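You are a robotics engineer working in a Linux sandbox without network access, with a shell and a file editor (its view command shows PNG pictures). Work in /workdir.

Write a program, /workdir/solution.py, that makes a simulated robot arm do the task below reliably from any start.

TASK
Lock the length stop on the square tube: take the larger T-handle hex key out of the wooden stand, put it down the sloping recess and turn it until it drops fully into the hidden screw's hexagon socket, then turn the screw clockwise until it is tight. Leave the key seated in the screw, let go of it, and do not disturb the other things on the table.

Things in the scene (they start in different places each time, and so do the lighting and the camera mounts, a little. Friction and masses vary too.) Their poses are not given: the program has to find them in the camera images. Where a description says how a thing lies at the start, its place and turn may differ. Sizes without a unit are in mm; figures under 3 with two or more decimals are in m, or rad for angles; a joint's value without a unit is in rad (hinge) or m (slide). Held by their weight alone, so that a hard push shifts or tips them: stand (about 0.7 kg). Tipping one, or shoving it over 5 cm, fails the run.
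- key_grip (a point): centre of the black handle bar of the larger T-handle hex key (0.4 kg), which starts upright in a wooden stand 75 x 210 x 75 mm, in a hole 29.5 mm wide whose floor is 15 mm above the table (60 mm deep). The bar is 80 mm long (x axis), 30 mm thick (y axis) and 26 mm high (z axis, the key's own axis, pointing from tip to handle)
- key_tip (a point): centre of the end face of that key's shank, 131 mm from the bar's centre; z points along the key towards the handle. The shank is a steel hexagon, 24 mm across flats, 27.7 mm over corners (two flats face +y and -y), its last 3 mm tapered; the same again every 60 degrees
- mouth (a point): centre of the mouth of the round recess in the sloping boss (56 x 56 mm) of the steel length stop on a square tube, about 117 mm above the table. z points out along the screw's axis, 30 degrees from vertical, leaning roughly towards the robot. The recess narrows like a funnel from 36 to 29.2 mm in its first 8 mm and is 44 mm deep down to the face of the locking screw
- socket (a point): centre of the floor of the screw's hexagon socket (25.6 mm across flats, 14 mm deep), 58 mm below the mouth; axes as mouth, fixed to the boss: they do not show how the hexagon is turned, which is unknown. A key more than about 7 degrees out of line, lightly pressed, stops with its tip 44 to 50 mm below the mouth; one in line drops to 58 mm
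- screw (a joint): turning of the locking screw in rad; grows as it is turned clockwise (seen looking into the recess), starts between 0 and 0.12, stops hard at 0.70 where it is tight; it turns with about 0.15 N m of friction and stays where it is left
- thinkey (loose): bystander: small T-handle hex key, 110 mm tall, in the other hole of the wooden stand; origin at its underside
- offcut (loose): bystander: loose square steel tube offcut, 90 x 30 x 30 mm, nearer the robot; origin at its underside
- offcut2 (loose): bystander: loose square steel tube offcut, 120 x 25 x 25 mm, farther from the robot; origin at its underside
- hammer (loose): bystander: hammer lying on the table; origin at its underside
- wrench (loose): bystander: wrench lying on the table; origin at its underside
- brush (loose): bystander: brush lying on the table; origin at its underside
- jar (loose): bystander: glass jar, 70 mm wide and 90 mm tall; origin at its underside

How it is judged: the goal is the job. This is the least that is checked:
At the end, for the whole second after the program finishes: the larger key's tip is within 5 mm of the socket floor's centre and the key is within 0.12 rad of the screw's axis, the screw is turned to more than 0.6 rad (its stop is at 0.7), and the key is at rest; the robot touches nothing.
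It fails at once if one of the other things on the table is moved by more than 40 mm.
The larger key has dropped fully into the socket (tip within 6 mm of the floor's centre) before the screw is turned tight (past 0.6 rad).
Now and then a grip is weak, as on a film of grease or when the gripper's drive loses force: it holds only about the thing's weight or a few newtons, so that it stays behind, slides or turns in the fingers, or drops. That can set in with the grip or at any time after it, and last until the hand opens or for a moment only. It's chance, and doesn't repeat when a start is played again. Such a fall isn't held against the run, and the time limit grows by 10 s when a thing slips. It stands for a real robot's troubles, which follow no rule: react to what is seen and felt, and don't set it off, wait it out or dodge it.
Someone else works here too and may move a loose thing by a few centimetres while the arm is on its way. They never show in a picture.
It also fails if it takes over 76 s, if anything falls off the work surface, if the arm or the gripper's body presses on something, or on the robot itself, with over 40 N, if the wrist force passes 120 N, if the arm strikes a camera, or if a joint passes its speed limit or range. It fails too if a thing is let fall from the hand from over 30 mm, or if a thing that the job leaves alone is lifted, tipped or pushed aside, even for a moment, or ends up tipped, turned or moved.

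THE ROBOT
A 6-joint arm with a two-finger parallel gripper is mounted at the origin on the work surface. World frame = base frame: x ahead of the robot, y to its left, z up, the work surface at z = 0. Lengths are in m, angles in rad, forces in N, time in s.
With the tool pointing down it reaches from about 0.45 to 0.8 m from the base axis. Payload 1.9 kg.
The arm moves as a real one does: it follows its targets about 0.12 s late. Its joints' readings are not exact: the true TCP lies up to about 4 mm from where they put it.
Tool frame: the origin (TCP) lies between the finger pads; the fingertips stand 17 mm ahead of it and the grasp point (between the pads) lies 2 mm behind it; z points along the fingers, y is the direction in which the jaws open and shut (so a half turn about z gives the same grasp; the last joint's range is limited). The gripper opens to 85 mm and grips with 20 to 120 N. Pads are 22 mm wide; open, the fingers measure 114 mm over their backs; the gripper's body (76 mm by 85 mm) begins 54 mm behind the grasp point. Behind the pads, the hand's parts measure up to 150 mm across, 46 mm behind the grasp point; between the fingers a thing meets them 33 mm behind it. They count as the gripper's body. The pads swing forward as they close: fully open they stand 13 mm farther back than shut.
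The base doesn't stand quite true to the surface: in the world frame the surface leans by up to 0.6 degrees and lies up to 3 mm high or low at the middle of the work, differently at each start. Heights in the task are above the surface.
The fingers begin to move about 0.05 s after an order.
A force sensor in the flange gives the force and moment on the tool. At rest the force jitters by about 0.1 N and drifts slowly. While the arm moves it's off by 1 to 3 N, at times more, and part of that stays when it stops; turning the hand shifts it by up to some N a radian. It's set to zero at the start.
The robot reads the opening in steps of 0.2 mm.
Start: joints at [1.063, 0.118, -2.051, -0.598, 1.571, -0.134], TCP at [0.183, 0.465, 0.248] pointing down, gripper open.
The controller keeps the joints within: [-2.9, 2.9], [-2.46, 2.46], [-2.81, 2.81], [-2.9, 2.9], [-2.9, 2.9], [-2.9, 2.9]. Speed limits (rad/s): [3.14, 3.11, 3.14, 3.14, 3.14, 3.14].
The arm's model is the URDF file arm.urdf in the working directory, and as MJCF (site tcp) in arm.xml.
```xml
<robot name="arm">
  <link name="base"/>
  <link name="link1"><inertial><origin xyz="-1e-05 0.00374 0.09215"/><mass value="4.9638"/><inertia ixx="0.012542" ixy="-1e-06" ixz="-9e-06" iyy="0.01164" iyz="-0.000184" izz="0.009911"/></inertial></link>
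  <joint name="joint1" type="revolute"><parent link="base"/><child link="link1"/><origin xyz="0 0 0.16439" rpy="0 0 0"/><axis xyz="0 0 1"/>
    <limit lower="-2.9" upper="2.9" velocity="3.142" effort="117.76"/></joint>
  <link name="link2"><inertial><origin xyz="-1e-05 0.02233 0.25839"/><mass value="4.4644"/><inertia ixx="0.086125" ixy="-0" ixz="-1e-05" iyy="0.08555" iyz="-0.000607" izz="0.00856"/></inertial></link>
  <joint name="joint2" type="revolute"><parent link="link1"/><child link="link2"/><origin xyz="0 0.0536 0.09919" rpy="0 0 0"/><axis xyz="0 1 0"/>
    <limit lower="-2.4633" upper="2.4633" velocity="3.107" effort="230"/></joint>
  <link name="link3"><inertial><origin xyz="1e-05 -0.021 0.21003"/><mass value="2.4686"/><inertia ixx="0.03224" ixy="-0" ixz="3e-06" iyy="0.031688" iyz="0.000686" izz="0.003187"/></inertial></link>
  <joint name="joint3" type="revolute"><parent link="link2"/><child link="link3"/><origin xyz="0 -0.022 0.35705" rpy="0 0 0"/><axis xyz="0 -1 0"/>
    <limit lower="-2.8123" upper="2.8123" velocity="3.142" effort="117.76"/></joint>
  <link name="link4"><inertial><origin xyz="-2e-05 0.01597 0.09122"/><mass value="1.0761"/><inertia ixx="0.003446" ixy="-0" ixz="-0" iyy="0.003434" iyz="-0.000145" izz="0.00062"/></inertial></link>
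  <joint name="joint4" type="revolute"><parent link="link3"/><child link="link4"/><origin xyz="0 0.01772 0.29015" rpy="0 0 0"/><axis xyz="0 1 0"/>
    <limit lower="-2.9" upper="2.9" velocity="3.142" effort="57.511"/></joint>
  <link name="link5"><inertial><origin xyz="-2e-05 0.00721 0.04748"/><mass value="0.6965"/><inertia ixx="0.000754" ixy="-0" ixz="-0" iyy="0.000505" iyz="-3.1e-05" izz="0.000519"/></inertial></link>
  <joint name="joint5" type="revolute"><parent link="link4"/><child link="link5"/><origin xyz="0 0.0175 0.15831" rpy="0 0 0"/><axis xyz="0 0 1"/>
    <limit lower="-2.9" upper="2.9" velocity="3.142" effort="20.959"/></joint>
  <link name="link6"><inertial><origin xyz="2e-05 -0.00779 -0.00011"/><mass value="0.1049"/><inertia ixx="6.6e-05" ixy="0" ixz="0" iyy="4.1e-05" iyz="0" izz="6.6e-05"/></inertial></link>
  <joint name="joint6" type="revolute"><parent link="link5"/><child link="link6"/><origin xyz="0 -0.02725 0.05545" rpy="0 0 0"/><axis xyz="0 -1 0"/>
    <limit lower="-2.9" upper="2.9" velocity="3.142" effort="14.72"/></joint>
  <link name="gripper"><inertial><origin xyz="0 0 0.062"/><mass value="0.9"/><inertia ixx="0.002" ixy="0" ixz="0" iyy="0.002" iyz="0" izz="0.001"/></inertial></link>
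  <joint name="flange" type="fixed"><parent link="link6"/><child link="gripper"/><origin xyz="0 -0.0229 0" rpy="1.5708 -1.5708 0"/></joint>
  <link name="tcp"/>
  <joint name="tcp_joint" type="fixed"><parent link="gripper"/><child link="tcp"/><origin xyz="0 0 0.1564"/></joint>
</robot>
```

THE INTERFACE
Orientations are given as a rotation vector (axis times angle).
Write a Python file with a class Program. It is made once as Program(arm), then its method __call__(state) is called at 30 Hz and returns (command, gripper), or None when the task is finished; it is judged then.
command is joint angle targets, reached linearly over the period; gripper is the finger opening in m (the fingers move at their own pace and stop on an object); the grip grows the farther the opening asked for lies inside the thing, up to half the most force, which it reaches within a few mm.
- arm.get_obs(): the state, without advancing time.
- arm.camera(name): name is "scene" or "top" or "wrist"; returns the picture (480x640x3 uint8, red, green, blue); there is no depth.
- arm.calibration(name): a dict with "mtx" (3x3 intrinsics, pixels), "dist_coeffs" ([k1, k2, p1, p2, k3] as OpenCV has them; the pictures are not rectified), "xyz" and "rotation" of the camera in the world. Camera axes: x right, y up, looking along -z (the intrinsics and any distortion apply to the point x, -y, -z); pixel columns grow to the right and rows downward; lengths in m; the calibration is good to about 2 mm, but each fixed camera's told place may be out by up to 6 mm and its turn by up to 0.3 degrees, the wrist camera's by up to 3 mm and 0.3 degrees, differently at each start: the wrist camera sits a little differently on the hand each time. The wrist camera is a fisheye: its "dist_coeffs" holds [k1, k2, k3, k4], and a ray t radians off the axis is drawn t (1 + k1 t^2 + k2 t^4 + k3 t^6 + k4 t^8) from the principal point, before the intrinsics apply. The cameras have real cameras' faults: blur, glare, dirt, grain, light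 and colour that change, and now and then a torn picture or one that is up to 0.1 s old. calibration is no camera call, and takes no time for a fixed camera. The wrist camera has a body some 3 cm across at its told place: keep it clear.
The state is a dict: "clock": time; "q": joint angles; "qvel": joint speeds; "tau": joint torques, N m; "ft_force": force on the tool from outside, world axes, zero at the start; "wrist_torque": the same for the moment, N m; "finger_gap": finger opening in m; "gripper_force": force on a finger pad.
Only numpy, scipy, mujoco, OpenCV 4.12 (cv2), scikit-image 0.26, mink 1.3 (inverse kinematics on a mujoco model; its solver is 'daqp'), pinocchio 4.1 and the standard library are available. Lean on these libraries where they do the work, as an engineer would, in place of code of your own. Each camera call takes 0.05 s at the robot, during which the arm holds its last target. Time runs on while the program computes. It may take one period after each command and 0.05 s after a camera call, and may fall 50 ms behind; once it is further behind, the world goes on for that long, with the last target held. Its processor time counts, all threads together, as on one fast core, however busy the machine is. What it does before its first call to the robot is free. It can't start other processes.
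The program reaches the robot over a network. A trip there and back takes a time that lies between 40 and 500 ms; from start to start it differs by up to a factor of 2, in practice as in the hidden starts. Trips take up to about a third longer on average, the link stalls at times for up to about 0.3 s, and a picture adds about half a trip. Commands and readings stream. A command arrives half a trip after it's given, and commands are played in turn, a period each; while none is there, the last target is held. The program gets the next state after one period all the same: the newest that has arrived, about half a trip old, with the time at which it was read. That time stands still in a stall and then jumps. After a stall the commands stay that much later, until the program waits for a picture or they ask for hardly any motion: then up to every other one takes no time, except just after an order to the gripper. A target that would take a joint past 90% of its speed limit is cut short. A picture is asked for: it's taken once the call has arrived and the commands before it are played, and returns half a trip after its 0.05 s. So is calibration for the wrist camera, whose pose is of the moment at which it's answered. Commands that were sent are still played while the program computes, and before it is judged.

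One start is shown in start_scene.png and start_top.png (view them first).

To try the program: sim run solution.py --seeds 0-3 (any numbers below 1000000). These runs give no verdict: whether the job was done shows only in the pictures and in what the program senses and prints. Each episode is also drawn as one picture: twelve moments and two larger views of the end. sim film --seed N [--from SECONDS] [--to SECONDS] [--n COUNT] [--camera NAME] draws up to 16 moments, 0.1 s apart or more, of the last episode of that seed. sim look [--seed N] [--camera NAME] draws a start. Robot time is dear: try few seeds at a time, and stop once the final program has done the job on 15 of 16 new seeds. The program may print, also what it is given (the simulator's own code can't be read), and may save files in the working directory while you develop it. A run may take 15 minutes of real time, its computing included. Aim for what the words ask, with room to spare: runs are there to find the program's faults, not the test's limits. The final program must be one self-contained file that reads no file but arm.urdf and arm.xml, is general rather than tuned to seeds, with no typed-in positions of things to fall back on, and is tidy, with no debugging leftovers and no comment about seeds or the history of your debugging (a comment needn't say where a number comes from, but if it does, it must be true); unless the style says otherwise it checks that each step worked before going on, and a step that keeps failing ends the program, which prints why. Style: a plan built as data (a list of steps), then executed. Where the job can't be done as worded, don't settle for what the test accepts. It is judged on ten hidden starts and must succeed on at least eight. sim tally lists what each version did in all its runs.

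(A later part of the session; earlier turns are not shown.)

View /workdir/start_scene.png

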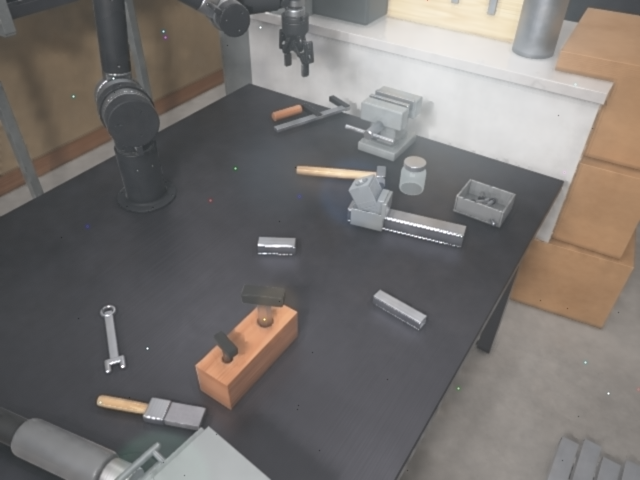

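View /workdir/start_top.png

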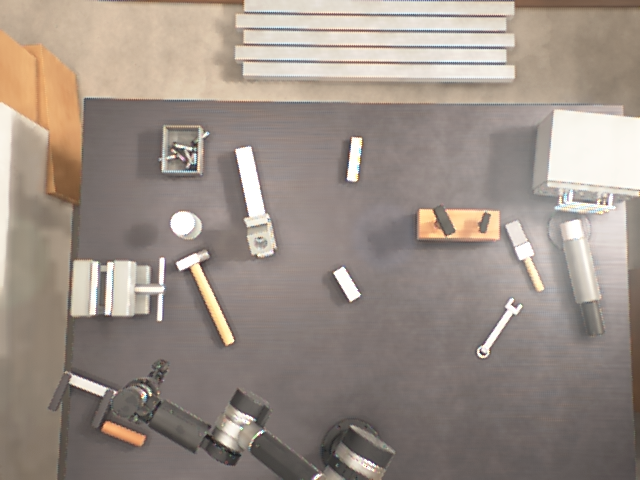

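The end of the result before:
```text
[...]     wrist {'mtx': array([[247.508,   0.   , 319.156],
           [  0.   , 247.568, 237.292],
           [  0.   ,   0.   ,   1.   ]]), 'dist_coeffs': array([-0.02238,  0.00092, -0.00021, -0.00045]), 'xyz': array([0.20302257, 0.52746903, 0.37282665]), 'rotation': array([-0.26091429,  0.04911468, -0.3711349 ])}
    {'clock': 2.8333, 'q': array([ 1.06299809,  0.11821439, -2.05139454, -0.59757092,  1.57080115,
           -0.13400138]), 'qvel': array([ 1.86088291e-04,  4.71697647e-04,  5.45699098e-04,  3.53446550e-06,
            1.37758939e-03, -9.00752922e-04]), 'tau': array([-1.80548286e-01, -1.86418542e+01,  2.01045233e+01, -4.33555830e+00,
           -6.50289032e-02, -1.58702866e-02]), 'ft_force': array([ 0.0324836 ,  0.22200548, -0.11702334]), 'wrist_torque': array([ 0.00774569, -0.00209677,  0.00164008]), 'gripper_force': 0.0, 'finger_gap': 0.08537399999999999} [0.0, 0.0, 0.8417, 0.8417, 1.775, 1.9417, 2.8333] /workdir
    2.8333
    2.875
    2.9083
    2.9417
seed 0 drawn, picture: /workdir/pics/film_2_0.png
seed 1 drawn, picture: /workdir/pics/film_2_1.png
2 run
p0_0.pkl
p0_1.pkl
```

```bash
cd /workdir; cat > dev/lib.py <<'E'
import numpy as np, mujoco, mink, cv2, pickle
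from scipy.spatial.transform import Rotation as Rot, Slerp
M=mujoco.MjModel.from_xml_path('arm.xml')
cfg=mink.Configuration(M)
task=mink.FrameTask('tcp','site',1.0,0.3,lm_damping=1e-4)
def pose(p,R=np.eye(3)):
    T=np.eye(4);T[:3,:3]=R;T[:3,3]=p;return T
def fk(q):
    cfg.update(np.array(q,float)); return cfg.get_transform_frame_to_world('tcp','site').as_matrix()
def ik(T,q):
    cfg.update(np.array(q,float)); task.set_target(mink.SE3.from_matrix(T))
    for i in range(60):
        v=mink.solve_ik(cfg,[task],1.0,'daqp',damping=1e-6)
        m=np.abs(v).max()
        cfg.integrate_inplace(v*min(1,.3/max(m,1e-9)),1.0)
        if m<1e-5:break
    return cfg.q.copy()
def campose(c): return pose(c['xyz'],Rot.from_rotvec(c['rotation']).as_matrix()@np.diag([1,-1,-1]))
def proj(c,T,P,fish):
    X=(np.asarray(P)-T[:3,3])@T[:3,:3]; k=c['dist_coeffs']
    if fish:
        r=np.hypot(X[...,0],X[...,1])+1e-12; t=np.arctan2(r,X[...,2]); t2=t*t
        xy=X[...,:2]*(t*(1+t2*(k[0]+t2*(k[1]+t2*(k[2]+t2*k[3]))))/r)[...,None]
    else:
        xy=X[...,:2]/X[...,2:]; r2=(xy**2).sum(-1,keepdims=True); xy=xy*(1+k[0]*r2)
    return xy*np.diag(c['mtx'])[:2]+c['mtx'][:2,2]
def ray(c,T,uv,fish):
    uv=np.array(uv,float).reshape(-1,1,2)
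    xy=(cv2.fisheye.undistortPoints(uv,c['mtx'],c['dist_coeffs']) if fish else cv2.undistortPoints(uv,c['mtx'],c['dist_coeffs'])).reshape(-1,2)
    return np.c_[xy,np.ones(len(xy))]@T[:3,:3].T
def onz(c,T,uv,z,fish=False):
    d=ray(c,T,uv,fish); return T[:3,3]+d*((z-T[2,3])/d[:,2])[:,None]
E
python - <<'E'
import sys; sys.path.insert(0,'dev')
from lib import *
np.set_printoptions(precision=4,suppress=True)
for k,(m,t,h) in enumerate([((289,221),(317,135),(354,211)),((399,205),(371,116),(299,208))]):
    d=pickle.load(open(f'data/p0_{k}.pkl','rb'))
    T=fk(d['obs']['q']); print(T); print(np.linalg.inv(T)@campose(d['wrist_cal']))
    c=d['top_cal']; print(onz(c,campose(c),m,.117),onz(c,campose(c),t,.05),onz(c,campose(c),h,.159))
    im=np.mean(d['top'],0).astype(np.uint8)[100:280,250:450,::-1]
    cv2.imwrite(f'm{k}.png',cv2.resize(im,None,fx=4,fy=4,interpolation=cv2.INTER_CUBIC))
cv2.imwrite('m.png',np.hstack([cv2.imread('m0.png'),cv2.imread('m1.png')]))
E
```

View /workdir/m.png

```text
[[ 0.3651  0.931  -0.0006  0.1824]
 [ 0.931  -0.3651 -0.0011  0.4653]
 [-0.0012 -0.0002 -1.      0.2478]
 [ 0.      0.      0.      1.    ]]
[[ 0.0005 -0.9657 -0.2597  0.0653]
 [ 1.      0.0004  0.0004 -0.0036]
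 [-0.0003 -0.2597  0.9657 -0.1251]
 [ 0.      0.      0.      1.    ]]
[[0.6078 0.1696 0.117 ]] [[0.853  0.0989 0.05  ]] [[ 0.6267 -0.      0.159 ]]
[[ 0.3652  0.9309 -0.0006  0.1824]
 [ 0.9309 -0.3652 -0.0011  0.4653]
 [-0.0012 -0.0002 -1.      0.2478]
 [ 0.      0.      0.      1.    ]]
[[ 0.0005 -0.9657 -0.2597  0.0653]
 [ 1.      0.0004  0.0005 -0.0036]
 [-0.0003 -0.2597  0.9657 -0.1251]
 [ 0.      0.      0.      1.    ]]
[[ 0.6421 -0.1012  0.117 ]] [[ 0.902 -0.035  0.05 ]] [[0.6335 0.1601 0.159 ]]
```

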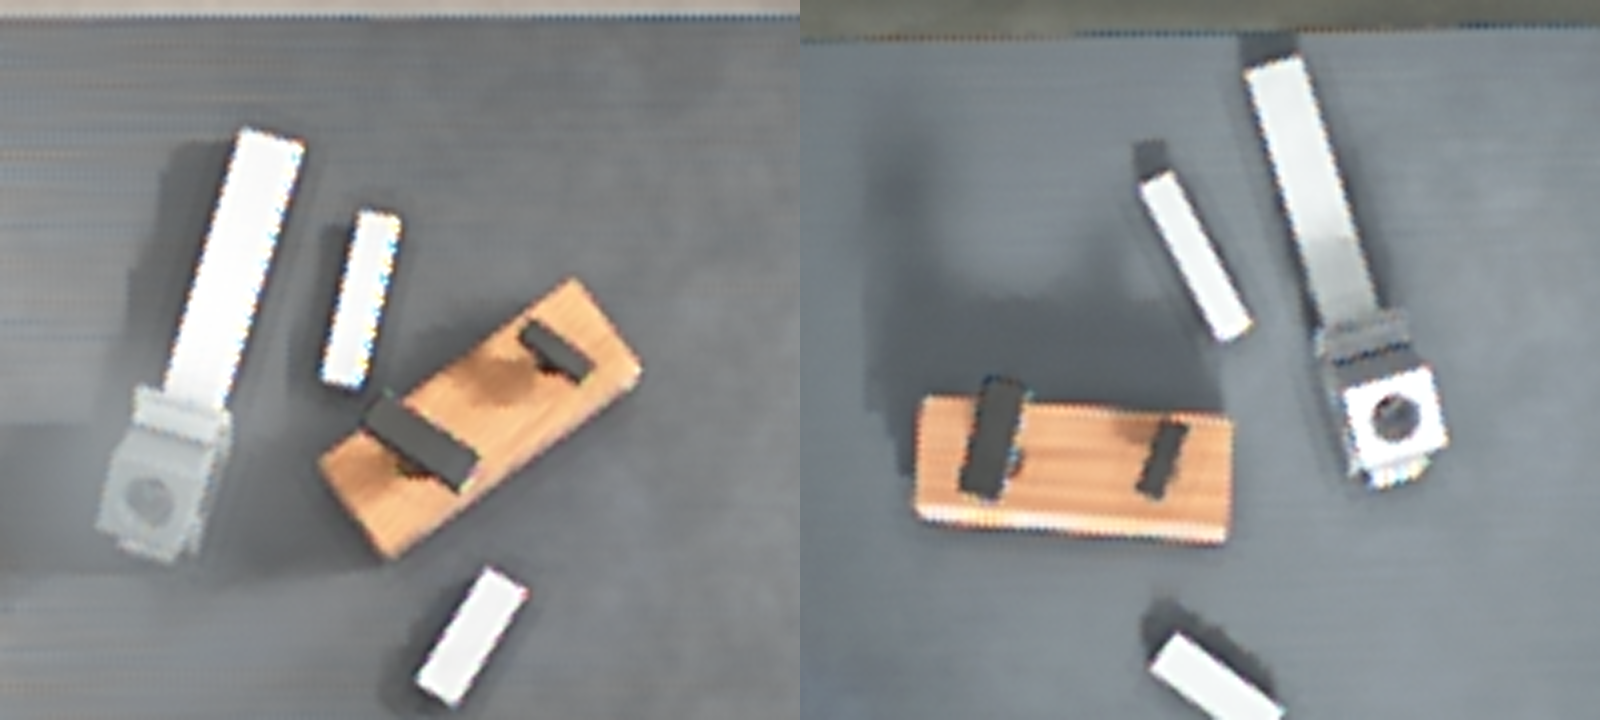

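```bash
cd /workdir; (cat dev/lib.py; cat <<'E'
import os
def Rz(a): return Rot.from_euler('z',a).as_matrix()
def Ry(a): return Rot.from_euler('y',a).as_matrix()
def Rx(a): return Rot.from_euler('x',a).as_matrix()
DOWN=np.diag([1.,-1,-1])
class Program:
    def __init__(s, arm):
        s.arm=arm; s.g=s.run(); s.q=arm.get_obs()['q']; s.shots=[]
    def mv(s,T,v=1.2):
        q1=ik(T,s.q); q0=s.q; n=int(max(np.abs(q1-q0).max()/v*1.5,.6)*30)
        for i in range(n+8):
            u=min(1,(i+1)/n); s.q=q0+(q1-q0)*(3*u*u-2*u**3); yield s.q,.085
    def shot(s,name):
        im=[s.arm.camera('wrist') for _ in range(2)]
        s.shots.append(dict(name=name,im=im,q=s.arm.get_obs()['q'],qc=s.q))
    def run(s):
        a=s.arm; k=0 if a.calibration('top')['xyz'][1]<.02 else 1
        m,t,h=[([.6078,.1696,.117],[.853,.0989],[.6267,0,.146]),([.6421,-.1012,.117],[.902,-.035],[.6335,.1601,.146])][k]
        m=np.array(m);h=np.array(h); yaw=np.arctan2(t[1]-m[1],t[0]-m[0]); hy=[np.radians(55),np.radians(-10)][k]
        d={c+'_cal':a.calibration(c) for c in ('top','scene','wrist')}; d['q0']=s.q
        d['top']=[a.camera('top')]; d['scene']=[a.camera('scene')]
        yield from s.mv(pose([.3,.42,.32],Rz(.8)@DOWN))
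        for name,tilt,spin,dist,off in [('down',0,0,.14,-.03),('ax',30,0,.14,0),('ax2',30,0,.06,-.04),('side1',30,90,.12,0),('side2',30,-90,.12,0)]:
            R=Rz(yaw)@Ry(-np.radians(tilt))@Rz(np.radians(spin))@DOWN
            if name=='side2': yield from s.mv(pose(m-R[:,2]*.14,Rz(yaw)@Ry(-np.radians(tilt))@DOWN))
            yield from s.mv(pose(m-R[:,2]*dist+R[:,0]*off,R)); s.shot(name); print(name,s.q.round(2))
        for name,spin,dist,off in [('k0',0,.14,-.03),('k1',0,.05,0),('k2',-90,.08,0)]:
            R=Rz(hy+np.radians(spin))@DOWN
            yield from s.mv(pose(h-R[:,2]*dist+R[:,0]*off,R)); s.shot(name); print(name,s.q.round(2))
        d['shots']=s.shots
        pickle.dump(d,open(f'data/p1_{k}.pkl','wb'))
    def __call__(s,st): return next(s.g,None)
E
) > dev/probe1.py; sim run dev/probe1.py --seeds 0-1; python - <<'E'
import pickle,cv2,numpy as np
for k in (0,1):
    d=pickle.load(open(f'data/p1_{k}.pkl','rb'))
    im=[s['im'][1][...,::-1] for s in d['shots']]; im.append(d['scene'][0][...,::-1])
    cv2.imwrite(f'm{k}.png',np.vstack([np.hstack(im[i*3:i*3+3]) for i in range(3)]))
    print([(s['q']-s['qc']).round(4) for s in d['shots']])
E
```

View /workdir/m0.png

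View /workdir/m1.png

```text
seed 0: ran (25.49 s)
  peaks (forces smoothed over 0.04 s; joint_speed as a share of its limit): {'wrist_N': 3.04, 'joint_speed': 0.39}
  printed:
    down [ 0.19  0.37 -1.67 -0.47  1.57  0.47]
    ax [ 0.32  0.47 -2.2  -1.53  1.28  0.54]
    ax2 [ 0.32  0.76 -2.2  -1.84  1.29  0.53]
    side1 [ 0.31  0.53 -2.18 -1.59  1.29 -1.04]
    side2 [ 0.31  0.53 -2.18 -1.59  1.29  2.1 ]
    k0 [-0.15  0.35 -1.6  -0.38  1.57 -1.11]
    k1 [-0.11  0.51 -1.69 -0.63  1.57 -1.07]
    k2 [-0.11  0.47 -1.65 -0.54  1.57  0.5 ]
seed 1: ran (23.58 s)
  peaks (forces smoothed over 0.04 s; joint_speed as a share of its limit): {'wrist_N': 1.95, 'joint_speed': 0.38}
  printed:
    down [-0.28  0.42 -1.61 -0.45  1.57 -0.53]
    ax [-0.43  0.46 -2.19 -1.49  1.89 -0.61]
    ax2 [-0.42  0.75 -2.19 -1.8   1.89 -0.6 ]
    side1 [-0.42  0.52 -2.17 -1.55  1.89 -2.17]
    side2 [-0.42  0.52 -2.17 -1.55  1.89  0.97]
    k0 [ 0.16  0.39 -1.53 -0.35  1.57  0.33]
    k1 [ 0.15  0.58 -1.58 -0.59  1.57  0.32]
    k2 [ 0.15  0.53 -1.54 -0.5   1.57  1.89]
seed 0 drawn, picture: /workdir/pics/film_4_0.png
seed 1 drawn, picture: /workdir/pics/film_4_1.png
2 run
[array([-0.0008, -0.0006, -0.0001,  0.0004,  0.    , -0.    ]), array([ 0.0002,  0.    ,  0.0003,  0.    ,  0.0001, -0.    ]), array([ 0.    ,  0.0005, -0.0003,  0.    , -0.0003,  0.0002]), array([-0.    , -0.0002, -0.0001, -0.0002, -0.    , -0.    ]), array([ 0.    , -0.0001, -0.0002,  0.0003, -0.0002, -0.    ]), array([-0.    ,  0.0001, -0.0001, -0.0001,  0.    ,  0.    ]), array([-0.0001, -0.0003,  0.0003,  0.0002, -0.    , -0.0002]), array([ 0.    ,  0.0004, -0.0005, -0.0006, -0.    , -0.    ])]
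[array([-0.0003, -0.0003, -0.0001,  0.0004, -0.    ,  0.0001]), array([ 0.0001, -0.    ,  0.0003,  0.    , -0.0001,  0.    ]), array([ 0.    ,  0.0002, -0.0004,  0.    ,  0.0003, -0.0002]), array([ 0.    , -0.0002, -0.0001, -0.0003,  0.    ,  0.0001]), array([ 0.    , -0.0001, -0.0002,  0.0003,  0.0002, -0.    ]), array([ 0.0006,  0.0002, -0.0005, -0.0003,  0.    ,  0.0001]), array([ 0.    , -0.0008,  0.0003,  0.0002,  0.    ,  0.    ]), array([-0.    ,  0.0001, -0.0002, -0.0002,  0.    , -0.0001])]
```

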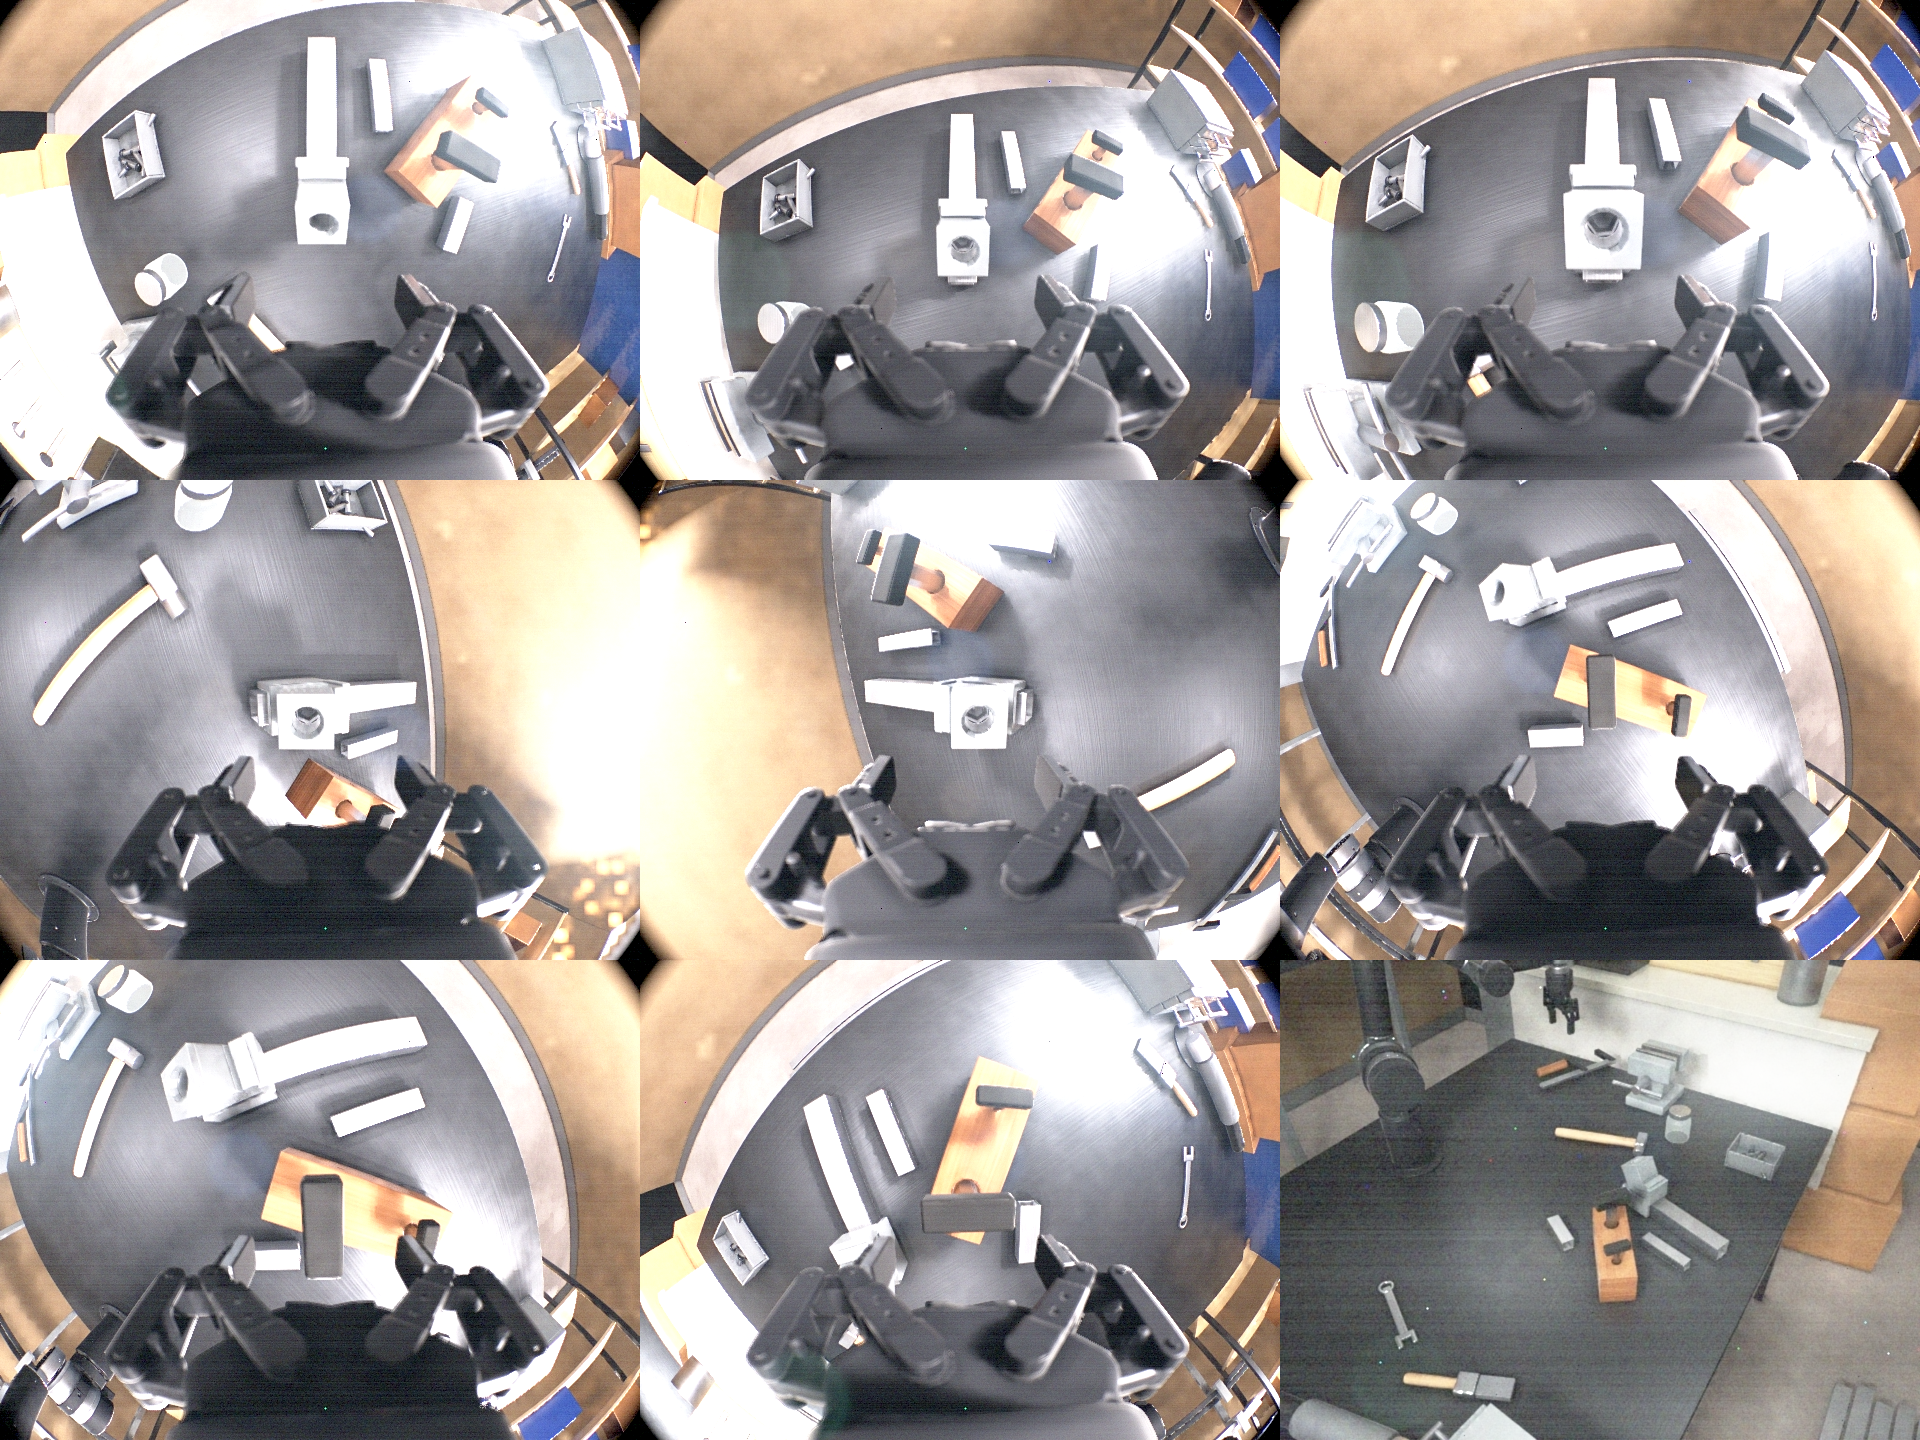

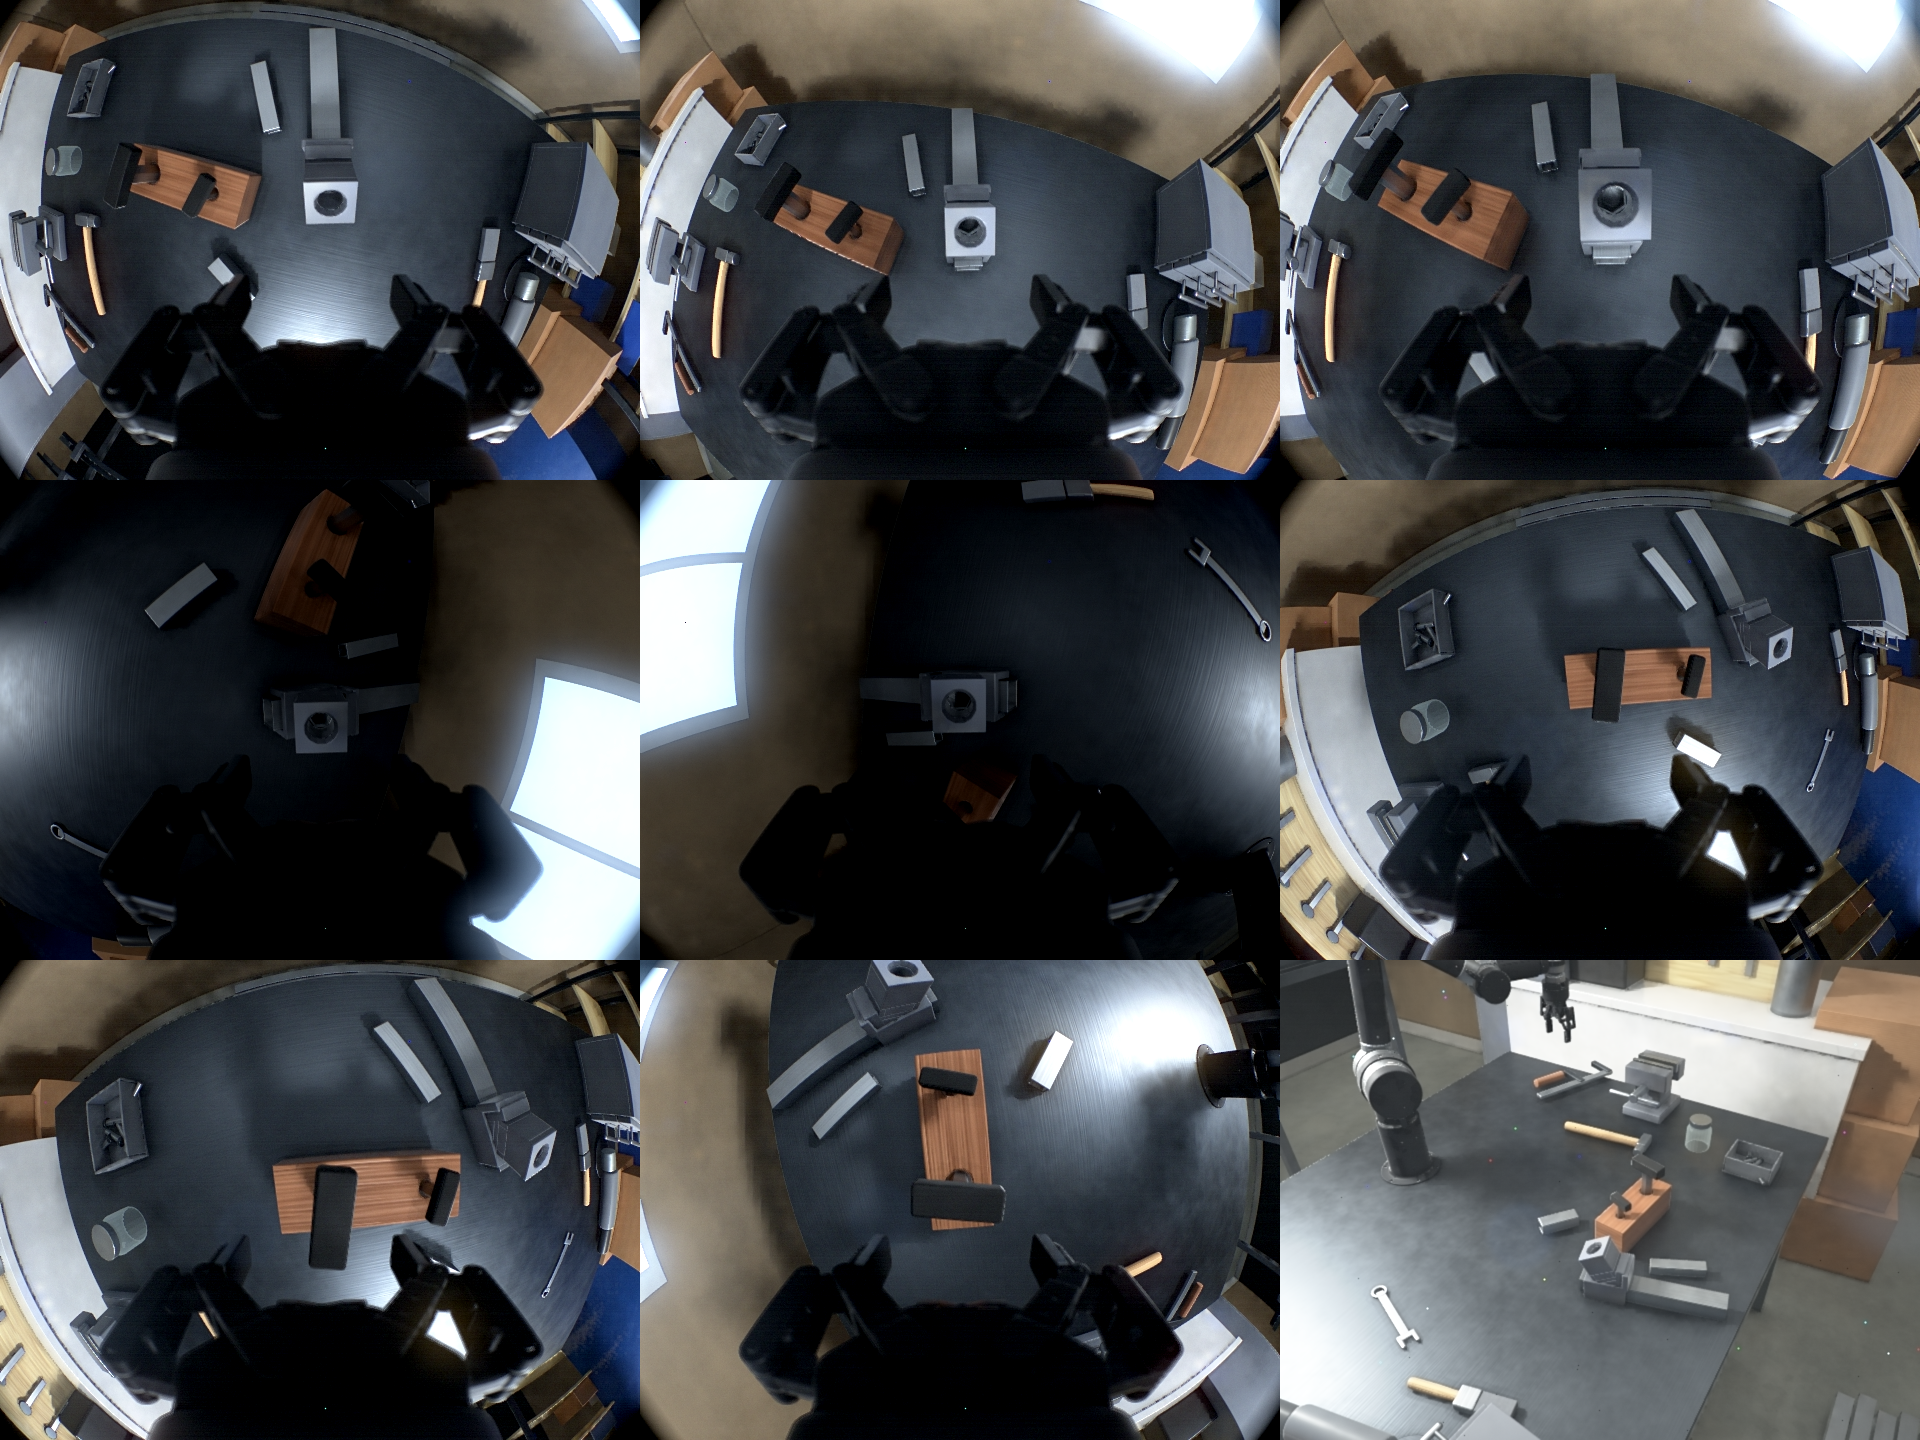

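```bash
cd /workdir; python - <<'E'
import pickle,cv2,numpy as np
rows=[]
for k,L in ((0,[(0,320,200),(2,322,220),(3,310,225),(6,220,120)]),(1,[(0,330,180),(2,335,200),(5,470,150),(6,510,170)])):
    d=pickle.load(open(f'data/p1_{k}.pkl','rb'))
    r=[]
    for i,x,y in L:
        im=np.mean(d['shots'][i]['im'],0)[y-80:y+80,x-70:x+70,::-1]/255
        im=im**(1.6 if k==0 else .6)
        r.append(cv2.resize((im*255).astype(np.uint8),None,fx=3.5,fy=3.5,interpolation=cv2.INTER_CUBIC))
    rows.append(np.hstack(r))
cv2.imwrite('m.png',np.vstack(rows))
rows=[]
for k,L in ((0,[(2,460,170),(4,260,110),(6,320,260),(7,330,250)]),(1,[(2,110,175),(5,330,200),(6,330,255),(7,320,240)])):
    d=pickle.load(open(f'data/p1_{k}.pkl','rb'))
    r=[]
    for i,x,y in L:
        im=np.mean(d['shots'][i]['im'],0)[y-80:y+80,x-70:x+70,::-1]/255
        im=im**(1 if k==0 else .5)
        r.append(cv2.resize((im*255).astype(np.uint8),None,fx=3.5,fy=3.5,interpolation=cv2.INTER_CUBIC))
    rows.append(np.hstack(r))
cv2.imwrite('m2.png',np.vstack(rows))
E
```

View /workdir/m.png

View /workdir/m2.png

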